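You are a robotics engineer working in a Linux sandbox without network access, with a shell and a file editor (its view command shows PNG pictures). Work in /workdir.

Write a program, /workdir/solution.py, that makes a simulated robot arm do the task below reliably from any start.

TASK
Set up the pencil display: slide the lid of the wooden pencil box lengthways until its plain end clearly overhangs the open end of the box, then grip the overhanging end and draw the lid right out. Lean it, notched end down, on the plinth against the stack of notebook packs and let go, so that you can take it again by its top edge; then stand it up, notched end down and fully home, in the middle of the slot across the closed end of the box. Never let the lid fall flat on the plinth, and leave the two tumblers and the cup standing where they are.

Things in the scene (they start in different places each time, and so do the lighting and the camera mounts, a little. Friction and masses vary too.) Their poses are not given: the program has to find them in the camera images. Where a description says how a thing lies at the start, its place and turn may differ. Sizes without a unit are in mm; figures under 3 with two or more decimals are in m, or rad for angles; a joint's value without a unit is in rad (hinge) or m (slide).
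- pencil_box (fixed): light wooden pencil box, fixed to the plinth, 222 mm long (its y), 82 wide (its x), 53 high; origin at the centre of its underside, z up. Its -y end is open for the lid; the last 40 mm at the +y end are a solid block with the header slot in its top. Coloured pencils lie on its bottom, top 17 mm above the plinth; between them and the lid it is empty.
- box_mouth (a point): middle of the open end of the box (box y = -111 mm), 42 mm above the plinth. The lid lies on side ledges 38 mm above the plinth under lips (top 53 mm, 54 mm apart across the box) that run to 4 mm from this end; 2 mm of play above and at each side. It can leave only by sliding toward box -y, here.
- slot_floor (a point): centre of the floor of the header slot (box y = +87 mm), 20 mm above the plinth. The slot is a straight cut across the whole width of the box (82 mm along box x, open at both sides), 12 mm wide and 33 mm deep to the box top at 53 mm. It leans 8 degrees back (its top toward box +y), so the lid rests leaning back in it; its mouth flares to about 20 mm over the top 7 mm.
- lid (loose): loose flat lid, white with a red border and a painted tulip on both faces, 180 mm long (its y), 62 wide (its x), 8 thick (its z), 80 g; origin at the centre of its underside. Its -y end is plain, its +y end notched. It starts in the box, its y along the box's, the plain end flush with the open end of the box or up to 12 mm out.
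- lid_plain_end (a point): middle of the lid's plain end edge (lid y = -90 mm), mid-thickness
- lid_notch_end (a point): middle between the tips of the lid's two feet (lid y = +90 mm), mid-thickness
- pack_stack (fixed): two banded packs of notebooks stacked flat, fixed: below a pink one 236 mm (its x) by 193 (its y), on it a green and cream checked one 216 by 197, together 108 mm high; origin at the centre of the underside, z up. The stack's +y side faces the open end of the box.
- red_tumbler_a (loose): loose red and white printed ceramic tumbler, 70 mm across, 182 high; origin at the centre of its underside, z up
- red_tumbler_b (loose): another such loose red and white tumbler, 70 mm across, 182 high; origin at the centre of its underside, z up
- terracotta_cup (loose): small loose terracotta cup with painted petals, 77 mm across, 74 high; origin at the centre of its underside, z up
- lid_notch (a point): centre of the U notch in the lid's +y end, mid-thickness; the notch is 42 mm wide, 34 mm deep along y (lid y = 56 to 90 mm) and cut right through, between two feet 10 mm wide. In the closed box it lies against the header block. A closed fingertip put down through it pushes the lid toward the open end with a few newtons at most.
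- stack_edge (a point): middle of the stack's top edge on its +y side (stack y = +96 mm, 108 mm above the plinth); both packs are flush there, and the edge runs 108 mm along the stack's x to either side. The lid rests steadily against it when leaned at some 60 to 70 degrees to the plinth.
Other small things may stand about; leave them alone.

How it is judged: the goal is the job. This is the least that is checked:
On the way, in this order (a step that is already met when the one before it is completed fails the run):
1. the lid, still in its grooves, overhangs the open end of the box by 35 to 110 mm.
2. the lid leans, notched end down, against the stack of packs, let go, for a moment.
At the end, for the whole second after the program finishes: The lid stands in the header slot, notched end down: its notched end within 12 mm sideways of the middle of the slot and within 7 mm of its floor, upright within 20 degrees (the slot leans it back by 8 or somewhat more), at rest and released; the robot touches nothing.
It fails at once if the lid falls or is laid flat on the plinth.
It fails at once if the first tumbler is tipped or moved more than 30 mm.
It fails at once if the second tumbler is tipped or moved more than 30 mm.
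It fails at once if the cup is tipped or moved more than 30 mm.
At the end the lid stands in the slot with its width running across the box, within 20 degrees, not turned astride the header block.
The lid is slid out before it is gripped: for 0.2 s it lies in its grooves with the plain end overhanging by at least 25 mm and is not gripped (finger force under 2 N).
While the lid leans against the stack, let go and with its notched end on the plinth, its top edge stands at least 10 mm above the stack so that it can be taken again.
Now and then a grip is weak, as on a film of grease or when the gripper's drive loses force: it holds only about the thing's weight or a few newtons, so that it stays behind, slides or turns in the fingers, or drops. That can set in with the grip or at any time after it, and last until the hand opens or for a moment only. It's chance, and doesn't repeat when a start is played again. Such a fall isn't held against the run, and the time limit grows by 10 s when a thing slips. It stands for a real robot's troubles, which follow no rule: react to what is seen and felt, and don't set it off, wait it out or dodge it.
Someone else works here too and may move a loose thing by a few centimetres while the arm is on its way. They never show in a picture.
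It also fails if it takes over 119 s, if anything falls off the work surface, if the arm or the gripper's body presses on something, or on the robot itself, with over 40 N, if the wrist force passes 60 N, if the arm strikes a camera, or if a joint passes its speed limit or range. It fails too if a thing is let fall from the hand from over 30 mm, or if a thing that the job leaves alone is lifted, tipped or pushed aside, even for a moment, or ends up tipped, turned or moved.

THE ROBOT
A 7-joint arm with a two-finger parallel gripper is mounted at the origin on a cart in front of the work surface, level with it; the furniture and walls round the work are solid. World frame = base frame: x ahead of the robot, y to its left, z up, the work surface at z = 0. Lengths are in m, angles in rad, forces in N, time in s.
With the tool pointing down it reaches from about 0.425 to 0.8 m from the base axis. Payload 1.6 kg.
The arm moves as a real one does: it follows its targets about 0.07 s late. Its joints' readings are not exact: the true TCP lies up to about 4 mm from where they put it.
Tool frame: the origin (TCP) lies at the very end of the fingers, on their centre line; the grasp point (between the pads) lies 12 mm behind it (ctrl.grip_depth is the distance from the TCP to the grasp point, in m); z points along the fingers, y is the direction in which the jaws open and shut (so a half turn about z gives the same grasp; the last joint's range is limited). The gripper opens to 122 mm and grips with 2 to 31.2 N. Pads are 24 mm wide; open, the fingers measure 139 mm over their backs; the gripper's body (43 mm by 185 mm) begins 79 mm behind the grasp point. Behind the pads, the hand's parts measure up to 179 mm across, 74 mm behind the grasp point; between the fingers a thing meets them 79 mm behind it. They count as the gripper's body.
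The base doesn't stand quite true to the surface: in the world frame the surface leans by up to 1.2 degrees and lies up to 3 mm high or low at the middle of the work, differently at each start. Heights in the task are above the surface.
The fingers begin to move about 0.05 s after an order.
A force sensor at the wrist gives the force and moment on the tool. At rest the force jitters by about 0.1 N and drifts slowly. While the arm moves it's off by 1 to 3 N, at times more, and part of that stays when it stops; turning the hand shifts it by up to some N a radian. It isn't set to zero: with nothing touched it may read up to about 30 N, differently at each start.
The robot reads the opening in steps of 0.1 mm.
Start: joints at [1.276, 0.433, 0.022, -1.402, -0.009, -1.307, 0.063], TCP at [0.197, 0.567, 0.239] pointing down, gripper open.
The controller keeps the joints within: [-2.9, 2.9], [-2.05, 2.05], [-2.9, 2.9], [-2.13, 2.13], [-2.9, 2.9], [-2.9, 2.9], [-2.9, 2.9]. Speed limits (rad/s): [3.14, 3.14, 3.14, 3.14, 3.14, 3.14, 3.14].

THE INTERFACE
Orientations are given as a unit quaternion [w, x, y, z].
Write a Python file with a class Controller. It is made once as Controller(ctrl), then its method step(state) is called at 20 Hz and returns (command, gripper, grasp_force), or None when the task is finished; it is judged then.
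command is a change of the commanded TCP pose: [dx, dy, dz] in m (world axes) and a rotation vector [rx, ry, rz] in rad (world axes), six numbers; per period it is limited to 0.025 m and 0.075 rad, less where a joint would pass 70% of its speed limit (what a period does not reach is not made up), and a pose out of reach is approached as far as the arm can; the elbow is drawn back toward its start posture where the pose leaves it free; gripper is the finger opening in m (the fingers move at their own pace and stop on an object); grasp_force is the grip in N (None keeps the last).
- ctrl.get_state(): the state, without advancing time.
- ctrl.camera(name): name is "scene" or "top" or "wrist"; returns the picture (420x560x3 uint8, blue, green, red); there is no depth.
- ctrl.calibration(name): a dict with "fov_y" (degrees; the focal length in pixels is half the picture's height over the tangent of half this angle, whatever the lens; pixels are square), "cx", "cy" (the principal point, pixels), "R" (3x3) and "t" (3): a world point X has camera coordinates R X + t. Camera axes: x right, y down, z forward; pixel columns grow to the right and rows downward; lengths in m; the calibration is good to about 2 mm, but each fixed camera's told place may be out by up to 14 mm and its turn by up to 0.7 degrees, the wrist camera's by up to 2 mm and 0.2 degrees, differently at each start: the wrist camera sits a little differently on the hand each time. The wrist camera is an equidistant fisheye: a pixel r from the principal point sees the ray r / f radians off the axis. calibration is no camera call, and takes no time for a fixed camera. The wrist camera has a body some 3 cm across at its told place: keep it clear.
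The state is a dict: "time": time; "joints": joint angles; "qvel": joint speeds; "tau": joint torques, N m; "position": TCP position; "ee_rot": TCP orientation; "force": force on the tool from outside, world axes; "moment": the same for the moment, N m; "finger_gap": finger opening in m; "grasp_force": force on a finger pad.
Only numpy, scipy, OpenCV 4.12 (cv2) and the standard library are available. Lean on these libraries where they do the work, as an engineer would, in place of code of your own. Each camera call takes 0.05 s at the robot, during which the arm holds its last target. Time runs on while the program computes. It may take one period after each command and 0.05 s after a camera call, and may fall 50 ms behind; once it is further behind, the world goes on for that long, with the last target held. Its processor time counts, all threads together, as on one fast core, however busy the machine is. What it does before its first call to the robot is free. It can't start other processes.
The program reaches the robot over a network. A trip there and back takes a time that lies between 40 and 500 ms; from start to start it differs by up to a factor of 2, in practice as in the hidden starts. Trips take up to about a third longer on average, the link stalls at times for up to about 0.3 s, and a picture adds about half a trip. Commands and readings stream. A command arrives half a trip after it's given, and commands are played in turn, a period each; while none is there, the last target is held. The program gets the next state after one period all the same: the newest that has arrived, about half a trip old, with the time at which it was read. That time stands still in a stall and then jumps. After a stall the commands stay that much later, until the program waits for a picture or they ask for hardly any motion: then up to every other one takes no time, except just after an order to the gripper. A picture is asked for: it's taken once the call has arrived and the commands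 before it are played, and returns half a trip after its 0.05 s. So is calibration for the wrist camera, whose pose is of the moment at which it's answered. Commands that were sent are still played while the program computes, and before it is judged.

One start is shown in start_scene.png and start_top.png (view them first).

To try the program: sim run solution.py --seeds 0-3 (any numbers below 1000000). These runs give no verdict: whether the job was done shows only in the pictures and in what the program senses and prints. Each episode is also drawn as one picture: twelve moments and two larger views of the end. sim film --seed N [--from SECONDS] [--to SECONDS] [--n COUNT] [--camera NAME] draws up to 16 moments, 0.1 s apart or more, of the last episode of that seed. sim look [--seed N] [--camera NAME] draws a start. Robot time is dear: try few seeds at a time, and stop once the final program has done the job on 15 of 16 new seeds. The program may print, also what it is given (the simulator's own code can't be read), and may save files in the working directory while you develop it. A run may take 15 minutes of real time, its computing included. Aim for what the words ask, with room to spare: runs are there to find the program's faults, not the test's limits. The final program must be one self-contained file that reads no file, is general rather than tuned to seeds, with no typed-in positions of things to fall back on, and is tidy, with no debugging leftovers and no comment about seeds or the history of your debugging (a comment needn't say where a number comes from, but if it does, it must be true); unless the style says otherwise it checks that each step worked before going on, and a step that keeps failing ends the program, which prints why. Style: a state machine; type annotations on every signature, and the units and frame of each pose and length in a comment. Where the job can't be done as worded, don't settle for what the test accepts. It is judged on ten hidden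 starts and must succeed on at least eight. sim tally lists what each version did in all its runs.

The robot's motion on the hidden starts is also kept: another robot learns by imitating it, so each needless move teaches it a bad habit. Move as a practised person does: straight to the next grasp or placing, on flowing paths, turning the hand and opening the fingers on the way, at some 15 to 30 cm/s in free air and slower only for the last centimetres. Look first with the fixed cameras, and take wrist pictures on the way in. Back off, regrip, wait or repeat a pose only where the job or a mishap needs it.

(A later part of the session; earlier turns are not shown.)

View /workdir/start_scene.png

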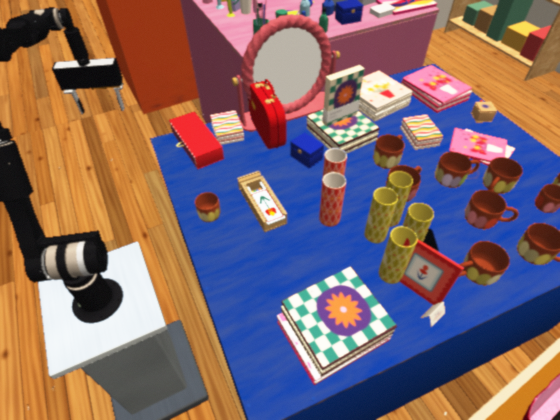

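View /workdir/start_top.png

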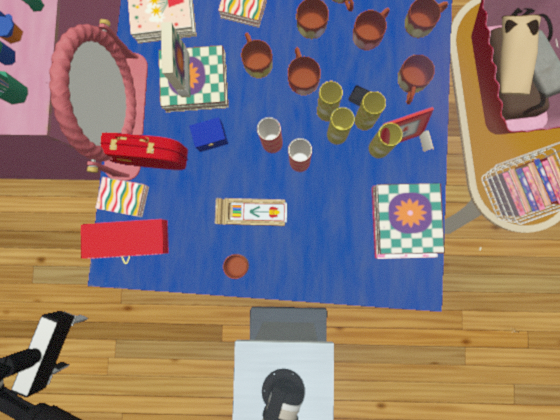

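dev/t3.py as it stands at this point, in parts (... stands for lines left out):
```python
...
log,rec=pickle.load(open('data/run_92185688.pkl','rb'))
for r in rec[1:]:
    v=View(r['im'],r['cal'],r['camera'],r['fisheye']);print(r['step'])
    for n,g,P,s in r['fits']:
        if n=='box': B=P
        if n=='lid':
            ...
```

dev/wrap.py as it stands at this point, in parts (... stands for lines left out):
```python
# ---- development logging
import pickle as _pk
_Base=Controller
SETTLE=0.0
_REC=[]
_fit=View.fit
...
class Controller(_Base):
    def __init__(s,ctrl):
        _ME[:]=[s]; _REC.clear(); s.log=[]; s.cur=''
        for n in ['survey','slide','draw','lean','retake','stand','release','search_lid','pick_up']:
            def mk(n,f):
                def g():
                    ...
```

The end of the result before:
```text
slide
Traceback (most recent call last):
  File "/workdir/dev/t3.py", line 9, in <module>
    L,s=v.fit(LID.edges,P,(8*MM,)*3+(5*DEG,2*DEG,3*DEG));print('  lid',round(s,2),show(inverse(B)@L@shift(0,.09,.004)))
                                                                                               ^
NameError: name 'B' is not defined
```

```bash
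cd /workdir; sed -i "s/for n,g,P,s in r\['fits'\]:/for n,g,P,s in sorted(r['fits'],key=lambda f:(f[0],f[3])):/" dev/t3.py; python3 dev/t3.py
```

```text
slide
  lid 0.8 [ 1.31 64.25 38.8  -0.58  0.54 -0.02]
draw
  lid 0.99 [ 0.13 -5.12 42.46  0.67  0.98  0.21]
lean
  lid 0.96 [   7.77 -337.22   22.27  -71.08    0.29    3.41]
  cover 0.34 [ 526.23 -255.66    0.78    0.25    0.04   -7.66] foot [  5.58  62.27  19.5  -70.82   0.09  -0.25] edge y 31.479712683223187
retake
  lid 1.0 [   0.22 -340.59    0.23  -60.73    0.44    3.68]
  cover 0.48 [ 526.37 -257.57   -1.31   -0.36   -0.31   -7.6 ] foot [ -2.42  61.69  -0.48 -59.86   0.59  -0.03] edge y -1.2910233409502772
stand
  lid 0.97 [  0.9   93.97  76.12 -98.06  -0.02  -0.03]
stand
  lid 0.96 [ -0.86  85.14  19.37 -97.94  -0.06  -0.24]
release
  lid 0.99 [  -0.95   84.09   18.46 -107.22    0.26   -0.25]
```

```bash
cd /workdir; cat > dev/ed2.py <<'EOF'
s=open('solution.py').read()
def rep(a,b):
    global s
    assert s.count(a)==1,(s.count(a),a); s=s.replace(a,b)
def between(a,b,new):
    global s
    i=s.index(a); j=s.index(b,i) if b else len(s); s=s[:i]+new+s[j:]

between("# The hand (m, tool frame).","\n\n# ---------------------------------------------------------------- poses",'''# The robot (m; tool frame unless said otherwise).
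HOME = (0.197, 0.567, 0.239)  # world frame: where the TCP is commanded to be at the start
PAD_HALF_WIDTH = 12 * MM
BODY_HALF_LENGTH = 93 * MM  # along the jaws
BODY_SETBACK = 86 * MM  # from the TCP back to the nearest wide part
WRIST = (0.0, 0.0, -0.306)  # where the wrist joints meet
REACH = (0.3, 0.9)  # from the base axis; things further in or out are not looked for

# How the job is done.
OVERHANG = 70 * MM  # of the plain end past the mouth after the push, along box -y
OVERHANG_TO_GRIP = (52 * MM, 95 * MM)  # with less the fingers have no room, with more the lid droops
PUSH_Z = 35 * MM  # of the fingertips in the notch, box frame
LEAN_ANGLE = 66.5 * DEG  # between the leaning lid and the plinth
# Pitch of the hand in the lid frame: 0 is square to the face, 90 degrees is along the lid toward the notch.
DRAW_PITCH, PICK_UP_PITCH, RETAKE_PITCH = 30 * DEG, 10 * DEG, 76 * DEG
END_INSET, PICK_UP_INSET = 25 * MM, 50 * MM  # of the grasp point from the plain end, along lid y
OPEN_GAP, NARROW_GAP = 96 * MM, 80 * MM  # between the pads
FIRM_GRIP, INSERT_GRIP = 30.0, 20.0  # N
BUMP_FORCE = 20.0  # N of change at the wrist that stops a move
FAST, BRISK, SLOW = 0.28, 0.15, 0.05  # m/s
MAX_TURN_RATE = 1.1  # rad/s
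MAX_TRIES = 5  # of any one step
''')
rep('''def heading(pose''','''def camera_pose(calibration: dict[str, Any]) -> Pose:
    """World pose of a camera."""
    world_in_camera = shift(*calibration["t"])
    world_in_camera[:3, :3] = calibration["R"]
    return inverse(world_in_camera)


def heading(pose''')
rep('''def slope(lid''','''def wrist_heading(pose: Pose) -> float:
    """A lid's world heading (rad), wrapped to the side from which the last joint can turn the hand to it."""
    limit = np.arctan2(pose[1, 3], pose[0, 3]) + 90 * DEG
    return float(limit - (limit - heading(pose)) % (360 * DEG))


def slope(lid''')
rep("    w, h, l = BOX_HALF_WIDTH, BOX_HEIGHT, BOX_HALF_LENGTH\n","    w, h, l = np.array([BOX_HALF_WIDTH, BOX_HEIGHT, BOX_HALF_LENGTH]) + 0.25 * MM  # it looks a shade larger than it is\n")
rep("YELLOW = ((22,","YELLOW = ((20,")
between("def plan(","    half = len(window)",'''def plan(start: Pose, vias: Sequence[Via], pivot: Pose) -> list[tuple[Pose, float | None]]:
    """World poses of the TCP, one per period, with the orders for the fingers; corners and ends are rounded.

    `pivot` (tool frame) is the point that runs straight along each leg while the hand turns.
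    """
    poses = np.array([start] + [via.pose for via in vias])
    keys = poses @ pivot
    travel = np.linalg.norm(np.diff(apply(poses, [(0, 0, 0), pivot[:3, 3], WRIST]), axis=0), axis=2)
    lengths = (travel * (1.0, 1.0, 0.8)).max(axis=1)  # the wrist may go a little faster than the hand
    angles = np.array([np.linalg.norm(difference(a, b)[3:]) for a, b in zip(poses, poses[1:])])
    speeds = np.array([via.speed for via in vias])
    knots = np.r_[0.0, np.cumsum(np.maximum(lengths / speeds, angles / MAX_TURN_RATE) + 1e-3)]  # s

    # The faster the move, the longer the smoothing, so that the arm does not ring when it stops.
    window = np.hanning(2 * int(np.clip(speeds.max() / 0.025, 5, 10)) + 1)[1:-1]
''')
between("class Step(Enum):","Motion = Generator",'''class Step(Enum):
    SURVEY = auto()  # find the box and the stack with the top camera
    SLIDE = auto()  # push the lid out with a fingertip in its notch
    GRIP_END = auto()  # grip the overhanging end
    DRAW = auto()  # draw the lid out and bring it to the stack
    LEAN = auto()  # lean it there and let go
    RETAKE = auto()  # take it by its top edge
    CARRY = auto()  # bring it over the slot
    STAND = auto()  # put it in
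    RELEASE = auto()  # let go, withdraw and check
    SEARCH = auto()  # after a mishap: find where the lid has got to
    PICK_UP = auto()  # after a mishap: grip it where it lies
    DONE = auto()
    FAILED = auto()


''')
between("class Controller:",None,open('dev/ctl.txt').read())
open('solution.py','w').write(s)
EOF
cat > dev/ctl.txt <<'EOF'
class Controller:
    """State machine: each Step has a handler that yields commands and returns the next Step."""

    def __init__(self, ctrl: Any) -> None:
        self.ctrl = ctrl
        self.state: dict[str, Any] = ctrl.get_state()
        self.target = shift(*HOME) @ turn(z=heading(self.tcp()) - 90 * DEG) @ hand()  # commanded world pose of the TCP
        self.gap: float = self.state["finger_gap"]  # commanded opening (m)
        self.force = FIRM_GRIP  # commanded grip (N)
        self.lens: dict[str, Any] = {}  # calibration of the wrist camera
        self.mount = np.eye(4)  # pose of the wrist camera in the tool frame
        self.box, self.lid, self.stack = np.eye(4), np.eye(4), np.eye(4)  # world poses, as last seen
        self.box_is_rough = True  # as long as only the top camera has seen it
        self.clutter = np.zeros((0, 2))  # m, box x and y: ground beyond the box that other things take up
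        self.held: Pose | None = None  # pose of the lid in the tool frame while it is gripped
        self.commands = self.run()

    def step(self, state: dict[str, Any]) -> tuple[Array, float, float] | None:
        self.state = state
        command = next(self.commands, None)
        return None if command is None else (command, self.gap, self.force)

    def run(self) -> Motion:
        handlers: dict[Step, Callable[[], Motion]] = {
            Step.SURVEY: self.survey, Step.SLIDE: self.slide, Step.GRIP_END: self.grip_end, Step.DRAW: self.draw,
            Step.LEAN: self.lean, Step.RETAKE: self.retake, Step.CARRY: self.carry, Step.STAND: self.stand,
            Step.RELEASE: self.release, Step.SEARCH: self.search_lid, Step.PICK_UP: self.pick_up}
        tries: Counter[Step] = Counter()
        step, trouble = Step.SURVEY, ""
        while step in handlers and tries[step] < MAX_TRIES:
            tries[step] += 1
            try:
                step = yield from handlers[step]()
            except Mishap as mishap:
                print(f"{self.state['time']:.1f} s, {step.name}: {mishap}; next: {mishap.remedy.name}.")
                step, trouble = mishap.remedy, str(mishap)
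        if step is Step.DONE:
            print("The lid stands in the slot.")
        elif step is Step.FAILED:
            print(f"Giving up: {trouble}.")
        else:
            print(f"Giving up after {MAX_TRIES} tries of {step.name}: {trouble}.")

    # ------------------------------------------------------------ moving and feeling

    def tcp(self) -> Pose:
        """World pose of the TCP as last read."""
        pose = shift(*self.state["position"])
        pose[:3, :3] = Rotation.from_quat(np.roll(self.state["ee_rot"], -1)).as_matrix()
        return pose

    def wait(self, seconds: float) -> Motion:
        for _ in range(round(seconds / PERIOD)):
            yield np.zeros(6)

    def command(self, pose: Pose) -> Motion:
        """Command the TCP to a nearby world pose in one period."""
        change = difference(self.target, pose)
        self.target = pose
        yield change

    def move(self, *vias: Via, on_bump: Step) -> Motion:
        """Follow a path. Raises a Mishap after braking if the lid is lost, and after backing off if the hand bumps."""
        path = plan(self.target, vias, np.eye(4) if self.held is None else self.held @ FOOT)
        at_rest = np.array(self.state["force"])
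        for i, (pose, gap) in enumerate(path):
            self.gap = self.gap if gap is None else gap
            yield from self.command(pose)
            if np.linalg.norm(self.state["force"] - at_rest) > BUMP_FORCE:
                for earlier, _ in path[:i][:-20:-1]:
                    yield from self.command(earlier)
                raise Mishap("the hand met something", on_bump)
            if self.has_lost_lid():
                stride = difference(pose, path[min(i + 1, len(path) - 1)][0])
                for share in (0.8, 0.6, 0.4, 0.2):
                    pace = share * stride
                    yield from self.command(shift(*pace[:3]) @ about(self.target[:3, 3], turn(*pace[3:])) @ self.target)
                self.check_hold()

    def with_lid_at(self, lid: Pose, speed: float) -> Via:
        """The leg that brings the held lid to a world pose at `speed` (m/s)."""
        return Via(lid @ inverse(self.held), speed)

    def has_lost_lid(self) -> bool:
        return self.held is not None and self.state["finger_gap"] < LID_WIDTH - 10 * MM

    def check_hold(self) -> None:
        if self.has_lost_lid():
            self.held = None
            raise Mishap("the lid has slipped out of the fingers", Step.SEARCH)

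    def end_grip(self, pitch: float, roll: float = 0.0) -> Pose:
        """World pose of the TCP that grips the plain end across its width; pitch and roll (rad) in the lid frame."""
        grasp_point = shift(y=END_INSET - LID_HALF_LENGTH, z=LID_THICKNESS / 2)
        return self.lid @ grasp_point @ hand(pitch, roll) @ shift(z=self.ctrl.grip_depth)

    def shallow_grip(self) -> Pose:
        """World pose of the TCP that grips the lid across its width with nothing reaching below its underside."""
        tilt = slope(self.lid)
        pitch = np.clip(PICK_UP_PITCH, tilt - 35 * DEG, tilt + 35 * DEG)
        tips = shift(y=PICK_UP_INSET - LID_HALF_LENGTH, z=0.5 * MM + PAD_HALF_WIDTH * abs(np.sin(pitch)))
        return self.lid @ tips @ hand(pitch)

    def grip(self, force: float, retry: Step) -> Motion:
        """Close the fingers with `force` (N), and check by opening and force that they hold the lid."""
        opening, self.gap, self.force = self.gap, 0.0, force
        deadline = self.state["time"] + 1.6  # s
        while self.state["grasp_force"] < 0.6 * force and self.state["time"] < deadline:
            yield from self.wait(PERIOD)
        if abs(self.state["finger_gap"] - LID_WIDTH) > 5 * MM or self.state["grasp_force"] < 0.6 * force:
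            felt = f"{self.state['grasp_force']:.0f} N at {self.state['finger_gap'] / MM:.0f} mm"
            yield from self.let_go(opening)
            raise Mishap(f"no proper grip ({felt})", retry)
        self.held = inverse(self.target) @ self.lid
        self.held[1, 3] = 0.0  # the jaws centre it

    def let_go(self, gap: float = OPEN_GAP) -> Motion:
        """Open the fingers to `gap` (m)."""
        self.gap, self.held = gap, None
        yield from self.wait(0.2)

    def room(self, y_from: float, y_to: float) -> float:
        """Box x (m) up to which the ground is free of other things, within a range of box y (m)."""
        x, y = self.clutter.T
        return float(x[(y_from < y) & (y < y_to)].min(initial=1.0))

    def roll_to_clear(self, y_from: float, y_to: float) -> float:
        """Least roll (rad) that keeps the hand's body off those things as it runs along the box's axis there."""
        rolls = np.arange(0, 17) * DEG
        too_wide = BODY_HALF_LENGTH * np.cos(rolls) - BODY_SETBACK * np.sin(rolls) > self.room(y_from, y_to) - 15 * MM
        return rolls[min(too_wide.sum(), len(rolls) - 1)]

    # ------------------------------------------------------------ looking

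    def look(self) -> Generator[Array, None, View]:
        """Take a wrist picture once the arm has come to rest."""
        yield from self.wait(0.2)
        picture = self.ctrl.camera("wrist")
        self.state = self.ctrl.get_state()
        self.check_hold()
        if np.linalg.norm(difference(self.target, self.tcp())[:3]) > 5 * MM:
            self.target = self.tcp()  # what the arm has not reached is not made up later
        return View(picture, self.lens, self.tcp() @ self.mount, fisheye=True)

    def see_lid(self, view: View, guesses: Iterable[Pose], remedy: Step) -> None:
        """Update the lid's world pose, starting from the best of some guesses."""
        rough, _ = view.best_match(LID, guesses)
        lid, support = view.fit(LID.edges, rough, (8 * MM,) * 3 + (5 * DEG, 3 * DEG, 3 * DEG))
        if support < 0.55:
            raise Mishap("the lid is not where it was expected", remedy)
        self.lid = lid

    def see_held_lid(self, view: View, remedy: Step) -> float:
        """Update where the lid sits in the fingers; returns how far (m) its foot has strayed there."""
        tcp, grasp_point = self.tcp(), (0.0, 0.0, -self.ctrl.grip_depth)
        expected = tcp @ self.held
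        swings = np.array([tcp @ about(grasp_point, turn(y=a)) @ self.held for a in np.arange(-66, 41, 2) * DEG])
        slips = [shift(y=y * MM, z=z * MM) for y, z in product(range(-36, 37, 6), (-6, 0, 6))]
        self.see_lid(view, (pose for slip in slips for pose in swings @ slip), remedy)
        self.held = inverse(tcp) @ self.lid
        return float(np.linalg.norm(difference(expected @ FOOT, self.lid @ FOOT)[:3]))

    def see_box(self, view: View, guesses: Iterable[Pose], remedy: Step) -> None:
        """Update the box's world pose, trying each of some guesses."""
        fits = [view.fit(box_outline(apply(inverse(guess), view.camera[:3, 3])), guess,
                         (6 * MM, 6 * MM, 2 * MM, 0.5 * DEG, 0.5 * DEG, 1 * DEG), reach=8.0) for guess in guesses]
        box, support = max(fits, key=lambda fit: fit[1])
        if support < 0.2:
            raise Mishap("the box is not where it was expected", remedy)
        self.box = box

    def see_stack(self, view: View, remedy: Step) -> None:
        """Update the stack's world pose."""
        nearby = [scatter(self.stack @ shift(z=z * MM), 16 * MM, 4 * MM) for z in (-8, 0, 8)]
        rough, _ = view.best_match(COVER, np.concatenate(nearby))
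        stack, support = view.fit(COVER.edges, rough, (8 * MM,) * 3 + (0.7 * DEG, 0.7 * DEG, 2 * DEG))
        if support < 0.2:
            raise Mishap("the stack is not where it was expected", remedy)
        self.stack = stack

    def overhang(self) -> float:
        """How far (m) the lid's plain end lies past the mouth, along box -y."""
        return -BOX_HALF_LENGTH - apply(inverse(self.box) @ self.lid, (0, -LID_HALF_LENGTH, 0))[1]

    def is_in_grooves(self) -> bool:
        lid = inverse(self.box) @ self.lid
        x, y, z = (lid @ FOOT)[:3, 3]  # m, box frame
        between_walls = abs(x) < 10 * MM and -BOX_HALF_LENGTH - 5 * MM < y < HEADER_Y + 5 * MM
        return between_walls and abs(z - LEDGE_Z) < 9 * MM and abs(heading(lid)) < 15 * DEG

    def is_leaning(self) -> bool:
        lid = inverse(self.stack) @ self.lid
        _, y, z = (lid @ FOOT)[:3, 3]  # m, stack frame
        return 48 * DEG < slope(lid) < 86 * DEG and abs(heading(lid)) < 25 * DEG and y < 0.11 and abs(z) < 15 * MM

    def slot_miss(self) -> Array:
        """How far (m) the lid's notched end is from fully home: sideways, up the slot and across it."""
        notched_end = (0, LID_HALF_LENGTH, LID_THICKNESS / 2)
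        return (apply(inverse(self.box @ lid_in_slot()) @ self.lid, notched_end) - notched_end) * (1, -1, 1)

    def is_standing(self) -> bool:
        lid = inverse(self.box) @ self.lid
        home = np.all(np.abs(self.slot_miss()) < (12 * MM, 7 * MM, 8 * MM))
        return bool(home) and abs(slope(lid) - 90 * DEG) < 20 * DEG and abs(heading(lid)) < 15 * DEG

    def step_for_lid(self) -> Step:
        """What to do next, given where the lid was last seen lying free."""
        if self.is_standing():
            return Step.DONE
        if self.is_leaning():
            return Step.RETAKE
        if self.is_in_grooves() and self.overhang() < OVERHANG_TO_GRIP[1]:
            return Step.SLIDE if self.overhang() < OVERHANG_TO_GRIP[0] else Step.GRIP_END
        return Step.PICK_UP

    # ------------------------------------------------------------ the steps

    def survey(self) -> Motion:
        yield from self.wait(PERIOD)
        self.lens = self.ctrl.calibration("wrist")
        self.state = self.ctrl.get_state()
        self.mount = inverse(self.tcp()) @ camera_pose(self.lens)
        calibration = self.ctrl.calibration("top")
        top = View(self.ctrl.camera("top"), calibration, camera_pose(calibration), fisheye=False)

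        lid_top = LEDGE_Z + LID_THICKNESS
        self.lid, score = search(top, LID, FLOWER, top.patches(YELLOW, 450 * MM ** 2, lid_top), [lid_top])
        if score < 0.4:
            raise Mishap("the top camera does not show the lid", Step.SURVEY)
        self.box = self.lid @ inverse(lid_in_grooves(6 * MM))

        daisies = [pixel for pixel in top.patches(ORANGE, 5000 * MM ** 2, STACK_HEIGHT)
                   if apply(inverse(self.box), top.point_at(pixel, STACK_HEIGHT))[1] < -BOX_HALF_LENGTH]
        stack, score = search(top, COVER, DAISY, daisies, [STACK_HEIGHT])
        if score < 0.5:
            raise Mishap("the top camera does not show the stack", Step.SURVEY)
        self.stack, _ = top.fit(COVER.edges, stack, (5 * MM, 5 * MM, 1e-4, 1e-3, 1e-3, 2 * DEG), reach=2.0)

        ground = np.mgrid[62:260:2, -340:340:4, 0:1].reshape(3, 99, -1).transpose(1, 2, 0) * MM  # box frame
        self.clutter = ground[sample(top.mask(BLUE), top.project(self.box, ground)) < 128][:, :2]
        return Step.SLIDE

    def slide(self) -> Motion:
        roll = self.roll_to_clear(-0.17, 0.1)
        pusher = hand(roll=roll)
        hover = self.lid @ shift(y=NOTCH_Y + 10 * MM) @ pusher @ shift(z=-80 * MM)
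        way_in = hover.copy()  # stays high over most of the way
        way_in[:2, 3] += 0.3 * (self.target - hover)[:2, 3]
        way_in[2, 3] = max(hover[2, 3], 0.8 * self.target[2, 3])
        yield from self.move(Via(way_in, FAST, NARROW_GAP), Via(hover, 0.8 * FAST), on_bump=Step.SEARCH)

        view = yield from self.look()
        self.see_lid(view, scatter(self.lid, 44 * MM, 4 * MM, (-2 * DEG, 2 * DEG)), Step.SEARCH)
        rough_box, level_lid = self.box, shift(*self.lid[:3, 3]) @ turn(z=heading(self.lid))
        self.see_box(view, (level_lid @ inverse(lid_in_grooves(out * MM)) for out in range(4, 50, 9)), Step.SLIDE)
        if self.box_is_rough:  # the top camera is about as far out for the stack as it was for the box
            self.stack = shift(*(self.box - rough_box)[:3, 3]) @ self.stack
            self.box_is_rough = False
        if self.overhang() > OVERHANG_TO_GRIP[0]:
            return Step.GRIP_END

        # Fingertip positions (m, box frame); with the hand rolled, the fingers are centred at the lid's level.
        x, notch_y, _ = apply(inverse(self.box) @ self.lid, (0, NOTCH_Y, LID_THICKNESS))
        x += (LEDGE_Z + LID_THICKNESS - PUSH_Z) * np.tan(roll)
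        entry_y = min((notch_y + HEADER_Y) / 2, notch_y + PAD_HALF_WIDTH + 10 * MM)
        end_y = apply(lid_in_grooves(OVERHANG), (0, NOTCH_Y + PAD_HALF_WIDTH, 0))[1]
        entry, end = (self.box @ shift(x, y, PUSH_Z) @ pusher for y in (entry_y, end_y))
        yield from self.move(Via(entry @ shift(z=-34 * MM), 0.11, 0.0), Via(entry, SLOW),
                             Via(entry @ shift(x=-8 * MM), SLOW), Via(end, 0.1), on_bump=Step.SLIDE)
        self.lid = self.box @ lid_in_grooves(OVERHANG)
        return Step.GRIP_END

    def grip_end(self) -> Motion:
        roll = self.roll_to_clear(-0.34, -0.18)
        vias = [Via(self.end_grip(DRAW_PITCH, roll) @ shift(z=-45 * MM), 0.8 * FAST, OPEN_GAP)]
        if self.gap == 0.0:  # the closed fingers are still in the notch
            over = self.box @ shift(y=-BOX_HALF_LENGTH, z=0.1) @ hand(DRAW_PITCH / 2, self.roll_to_clear(-0.2, 0.0))
            vias = [Via(self.target @ shift(z=-50 * MM), BRISK), Via(over, FAST, OPEN_GAP)] + vias
        yield from self.move(*vias, on_bump=Step.SEARCH)

        view = yield from self.look()
        along = [self.box @ lid_in_grooves(out * MM) @ shift(x * MM) for out in range(0, 130, 3) for x in (-3, 0, 3)]
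        self.see_lid(view, along + [self.lid], Step.SEARCH)
        if self.step_for_lid() is not Step.GRIP_END:
            raise Mishap(f"the lid overhangs by {self.overhang() / MM:.0f} mm", self.step_for_lid())

        grip = self.end_grip(DRAW_PITCH, roll)
        yield from self.move(Via(grip @ shift(z=-12 * MM), 0.12), Via(grip, SLOW), on_bump=Step.GRIP_END)
        yield from self.grip(FIRM_GRIP, Step.GRIP_END)
        return Step.DRAW

    def draw(self) -> Motion:
        self.lid = self.target @ self.held
        if self.is_in_grooves():
            to_go = 2 * LID_HALF_LENGTH - self.overhang() + 20 * MM
            droop = min(slope(inverse(self.box) @ self.lid), 0.0)
            drawn = shift(*(-to_go * self.box[:3, 1])) @ self.lid @ about(FOOT[:3, 3], turn(x=droop))
            vias = [self.with_lid_at(drawn, 0.12)]
        else:
            vias = self.way_from_mishap()
        short_of_stack = self.stack @ lid_by_stack(LEAN_ANGLE + 4 * DEG, out=20 * MM, up=20 * MM)
        yield from self.move(*vias, self.with_lid_at(short_of_stack, FAST), on_bump=Step.DRAW)
        return Step.LEAN

    def way_from_mishap(self) -> list[Via]:
        """Legs that lift a picked-up lid and bring it between the box and the stack, its notch toward the box."""
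        start, end = wrist_heading(self.lid), wrist_heading(self.stack)
        height = 0.215 if abs(end - start) > 30 * DEG else 0.085  # m, world z; a wide turn is made above the tumblers
        middle = (apply(self.box, (0, -BOX_HALF_LENGTH, 0)) + self.stack[:3, 3]) / 2
        vias = [self.with_lid_at(shift(z=15 * MM) @ self.lid, 0.08)]
        for share in np.linspace(0, 1, 4):
            x, y, _ = self.lid[:3, 3] + share * (middle - self.lid[:3, 3])
            level = shift(x, y, max(height, self.lid[2, 3] + 15 * MM)) @ turn(z=start + share * (end - start))
            vias.append(self.with_lid_at(level, 0.8 * FAST))
        return vias

    def lean(self) -> Motion:
        view = yield from self.look()
        self.see_stack(view, Step.LEAN)
        self.see_held_lid(view, Step.LEAN)
        # The foot is set down first and the lid tipped about it, which also works if it swings in the fingers.
        angle = np.clip(slope(inverse(self.stack) @ self.lid), LEAN_ANGLE + 2 * DEG, 95 * DEG)
        path = (lid_by_stack(angle, 1 * MM, 10 * MM), lid_by_stack(angle, 1 * MM, 1 * MM), lid_by_stack(LEAN_ANGLE, 1 * MM))
        yield from self.move(*(self.with_lid_at(self.stack @ pose, speed) for pose, speed in zip(path, (0.1, SLOW, 0.07))),
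                             on_bump=Step.LEAN)
        yield from self.wait(0.15)
        yield from self.let_go()
        self.lid = self.stack @ lid_by_stack(LEAN_ANGLE)
        return Step.RETAKE

    def retake(self) -> Motion:
        yield from self.move(Via(self.end_grip(RETAKE_PITCH) @ shift(z=-50 * MM), FAST, OPEN_GAP), on_bump=Step.SEARCH)
        view = yield from self.look()
        angles = np.arange(50, 84, 2) * DEG
        outs = STACK_HEIGHT * (1 / np.tan(angles) - 1 / np.tan(LEAN_ANGLE))
        leaning = np.array([lid_by_stack(angle, out) for angle, out in zip(angles, outs)])
        x = (inverse(self.stack) @ self.lid)[0, 3]
        guesses = [pose for dx in range(-48, 49, 4) for pose in self.stack @ shift(x + dx * MM) @ leaning]
        self.see_lid(view, guesses + [self.lid], Step.SEARCH)
        if not self.is_leaning():
            raise Mishap("the lid does not lean on the stack", Step.SEARCH)

        grip = self.end_grip(RETAKE_PITCH)
        yield from self.move(Via(grip @ shift(z=-44 * MM), 0.08), Via(grip @ shift(z=-10 * MM), 0.12), Via(grip, SLOW),
                             on_bump=Step.RETAKE)
        yield from self.grip(INSERT_GRIP, Step.RETAKE)
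        return Step.CARRY

    def carry(self) -> Motion:
        lifted = shift(*(self.stack[:3, :3] @ (0, 20 * MM, 30 * MM))) @ self.target @ self.held
        by_mouth = shift(y=-BOX_HALF_LENGTH - 50 * MM, z=BOX_HEIGHT + 35 * MM) @ turn(x=-90 * DEG) @ inverse(FOOT)
        yield from self.move(self.with_lid_at(lifted, BRISK), self.with_lid_at(self.box @ by_mouth, FAST),
                             self.with_lid_at(self.box @ lid_in_slot(OVER_SLOT), FAST), on_bump=Step.CARRY)
        return Step.STAND

    def stand(self) -> Motion:
        view = yield from self.look()
        self.see_box(view, [self.box], Step.STAND)
        strayed = self.see_held_lid(view, Step.STAND)
        # The lid keeps its slope, as far as the slot allows, until its foot is in: it may hang loosely in the fingers.
        angle = np.clip(slope(inverse(self.box) @ self.lid), SLOT_ANGLE - 9 * DEG, SLOT_ANGLE + 5 * DEG)
        if strayed > 8 * MM:
            yield from self.move(self.with_lid_at(self.box @ lid_in_slot(OVER_SLOT, angle), 0.1), on_bump=Step.STAND)
            raise Mishap(f"the lid has moved by {strayed / MM:.0f} mm in the fingers", Step.STAND)
        yield from self.move(self.with_lid_at(self.box @ lid_in_slot(44 * MM, angle), 0.06),
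                             self.with_lid_at(self.box @ lid_in_slot(20 * MM, angle), SLOW),
                             self.with_lid_at(self.box @ lid_in_slot(), SLOW), on_bump=Step.STAND)

        view = yield from self.look()
        self.see_held_lid(view, Step.STAND)
        sideways, raised, across = self.slot_miss()
        if abs(sideways) > 8 * MM or raised > 20 * MM or abs(across) > 7 * MM:
            yield from self.move(Via(shift(z=OVER_SLOT - raised) @ self.target, 0.1), on_bump=Step.STAND)
            raise Mishap("the lid has missed the slot", Step.STAND)
        if raised > 3 * MM:
            yield from self.move(Via(shift(*(raised * self.lid[:3, 1])) @ self.target, SLOW), on_bump=Step.STAND)
        return Step.RELEASE

    def release(self) -> Motion:
        yield from self.let_go()
        yield from self.move(Via(self.target @ shift(z=-60 * MM), BRISK), on_bump=Step.SEARCH)
        view = yield from self.look()
        rocked = [self.box @ lid_in_slot(angle=SLOT_ANGLE + a * DEG) for a in range(-8, 13)]
        self.see_lid(view, (pose @ shift(x * MM) for pose in rocked for x in range(-9, 10, 3)), Step.SEARCH)
        if not self.is_standing():
            raise Mishap("the lid does not stand in the slot", Step.SEARCH)
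        return Step.DONE

    def search_lid(self) -> Motion:
        """Look down from high up: first between the box and the stack, then over the box."""
        rise = [Via(shift(z=max(0.2 - self.target[2, 3], 0.02)) @ self.target, FAST, OPEN_GAP)]
        yaw = wrist_heading(self.target @ inverse(hand())) - heading(self.box)
        for y in (-0.27, -0.03):  # m, box frame
            lookout = self.box @ shift(y=y, z=0.3)
            unwind = [Via(lookout @ turn(z=yaw / 2) @ hand(), FAST)] if abs(yaw) > 90 * DEG else []
            yield from self.move(*rise, *unwind, Via(lookout @ hand(12 * DEG), FAST), on_bump=Step.SEARCH)
            rise, yaw = [], 0.0
            view = yield from self.look()
            flowers = view.patches(YELLOW, 450 * MM ** 2, 0.05)
            heights = self.box[2, 3] + np.array([8, 30, 60, 90, 120, 150]) * MM
            lid, _ = search(view, LID, FLOWER, flowers, heights, np.arange(-30, 76, 15) * DEG)
            for _ in range(2):
                lid, support = view.fit(LID.edges, lid, (15 * MM,) * 3 + (10 * DEG,) * 3)
            if support > 0.6:
                self.lid = lid
                return self.step_for_lid()
        raise Mishap("the lid is nowhere to be seen", Step.FAILED)

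    def pick_up(self) -> Motion:
        grip = self.shallow_grip()
        body = apply(inverse(self.box) @ grip, [(0, s * BODY_HALF_LENGTH, -BODY_SETBACK) for s in (-1, 0, 1)])
        if any(x + 10 * MM > self.room(y - 30 * MM, y + 30 * MM) for x, y, _ in body) or grip[2, 2] > -np.cos(45 * DEG):
            raise Mishap("the lid lies where the hand cannot take it", Step.FAILED)
        ready = grip @ shift(z=-60 * MM)
        vias = [Via(ready, FAST, NARROW_GAP)]
        if self.target[2, 3] > 0.25:  # coming from the lookout: turn the hand up there
            above = shift(*ready[:2, 3], self.target[2, 3] - 0.05)
            yaws = np.linspace(heading(self.box), wrist_heading(self.lid), 3)[1:]
            vias = [Via(above @ shift(z=dz) @ turn(z=yaw) @ hand(), FAST) for dz, yaw in zip((0.0, -0.05), yaws)] + vias
        yield from self.move(*vias, on_bump=Step.SEARCH)

        view = yield from self.look()
        self.see_lid(view, scatter(self.lid, 28 * MM, 4 * MM, np.arange(-6, 7, 3) * DEG), Step.SEARCH)
        grip = self.shallow_grip()
        yield from self.move(Via(grip @ shift(z=-20 * MM), 0.1), Via(grip, 0.6 * SLOW), on_bump=Step.PICK_UP)
        yield from self.grip(FIRM_GRIP, Step.PICK_UP)
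        return Step.DRAW
EOF
python3 dev/ed2.py; python3 - <<'EOF'
s=open('/workdir/solution.py').read()
a=s.index("def lid_in_slot"); b=s.index("# ---------------------------------------------------------------- what the")
s=s[:a]+'''def lid_in_slot(raised: float = 0.0, angle: float = SLOT_ANGLE) -> Pose:
    """Lid pose in the box frame at `angle` (rad), its notched end `raised` (m) along the slot from fully home."""
    notched_end = shift(*SLOT_FLOOR) @ turn(x=-SLOT_ANGLE) @ shift(y=-raised) @ turn(x=SLOT_ANGLE - angle)
    return notched_end @ shift(y=-LID_HALF_LENGTH, z=-LID_THICKNESS / 2)


'''+s[b:]
s=s.replace("LEAN_ANGLE = 66.5","OVER_SLOT = 58 * MM  # of the notched end up the slot from its floor, for the last look before it goes in\nLEAN_ANGLE = 66.5")
open('/workdir/solution.py','w').write(s)
EOF
sed -i "s/\['survey','slide','draw',/['survey','slide','grip_end','carry','draw',/" dev/wrap.py
dev/mk.sh "SETTLE=0.0"; sim run dev/dbg.py --seeds 24; python3 dev/an.py
```

View /workdir/m.png

View /workdir/m2.png

```text
seed 24: ran (30.6 s, 0.51 s of it while the program computed)
  peaks (forces smoothed over 0.04 s; joint_speed as a share of its limit): {'wrist_N': 10.85, 'joint_speed': 0.33}
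  printed:
    The lid stands in the slot.
    saved /workdir/data/run_92188429.pkl box [632.2, 203.3, 0.3, 0.6, -0.0, 3.1]
seed 24 drawn, picture: /workdir/pics/film_3_24.png
1 run
survey 0.21 gap 121.9 F [-0.79 -0.92  5.11] qv 0.018
     cover 0.97 [ 589.19 -171.75   -0.      0.      0.      2.12]
slide 4.28 gap 80.0 F [-1.2  -1.12  3.47] qv 0.012
     box 0.88 [627.78 205.46   0.2    0.64   0.05  -0.74]
     lid 0.64 [627.73 175.1   37.15  -0.28  -0.09  -1.14] boxfoot [ 0.93 60.1  39.85 -0.91 -0.15 -0.4 ]
grip_end 9.78 gap 96.0 F [-1.1  -1.97  3.66] qv 0.017
     lid 0.93 [624.82 111.56  39.27   1.66  -0.64  -1.33] boxfoot [-0.93 -3.58 45.71  1.02 -0.69 -0.58]
lean 15.12 gap 61.7 F [-0.01 -0.82  3.02] qv 0.002
     cover 0.28 [ 598.68 -191.75   -3.73    0.6    -0.76    1.81]
     lid 0.97 [ 599.41 -150.2   104.64  -71.03   -0.07    1.35] stackfoot [  2.68  71.    22.49 -71.64   0.68  -0.46] inhand [-0.51  0.78  0.39 -0.46  0.62 -0.33]
retake 19.24 gap 96.0 F [ 0.18 -1.35  3.33] qv 0.016
     lid 0.99 [ 595.55 -180.38   76.14  -64.45   -0.7     1.67] stackfoot [ -1.7   50.27  -1.83 -65.05   0.05  -0.14]
stand 24.97 gap 61.8 F [-0.93 -0.71  2.97] qv 0.004
     box 0.31 [632.2  203.29   0.3    0.64  -0.01   3.12]
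     lid 0.99 [628.27 308.65 168.62 -97.39  -0.25  -0.72] boxfoot [  1.71  98.67  77.45 -98.03  -0.28  -3.84] inhand [-0.33 -0.95  1.79 -0.02  0.07 -0.36]
stand 27.32 gap 61.8 F [-0.32  0.09  8.69] qv 0.001
     lid 0.99 [627.78 297.26 113.17 -97.19  -0.24   3.11] boxfoot [  1.08  87.03  22.09 -97.83  -0.23  -0.02] inhand [-0.05 -0.16  0.49  0.18 -0.04  0.01]
release 29.12 gap 96.0 F [-0.34 -0.62  3.38] qv 0.002
     lid 0.95 [ 627.24  309.54  110.57 -106.13   -0.64   -0.84] boxfoot [   0.36   85.43   21.74 -106.77   -0.68   -3.96]
delay 8
```

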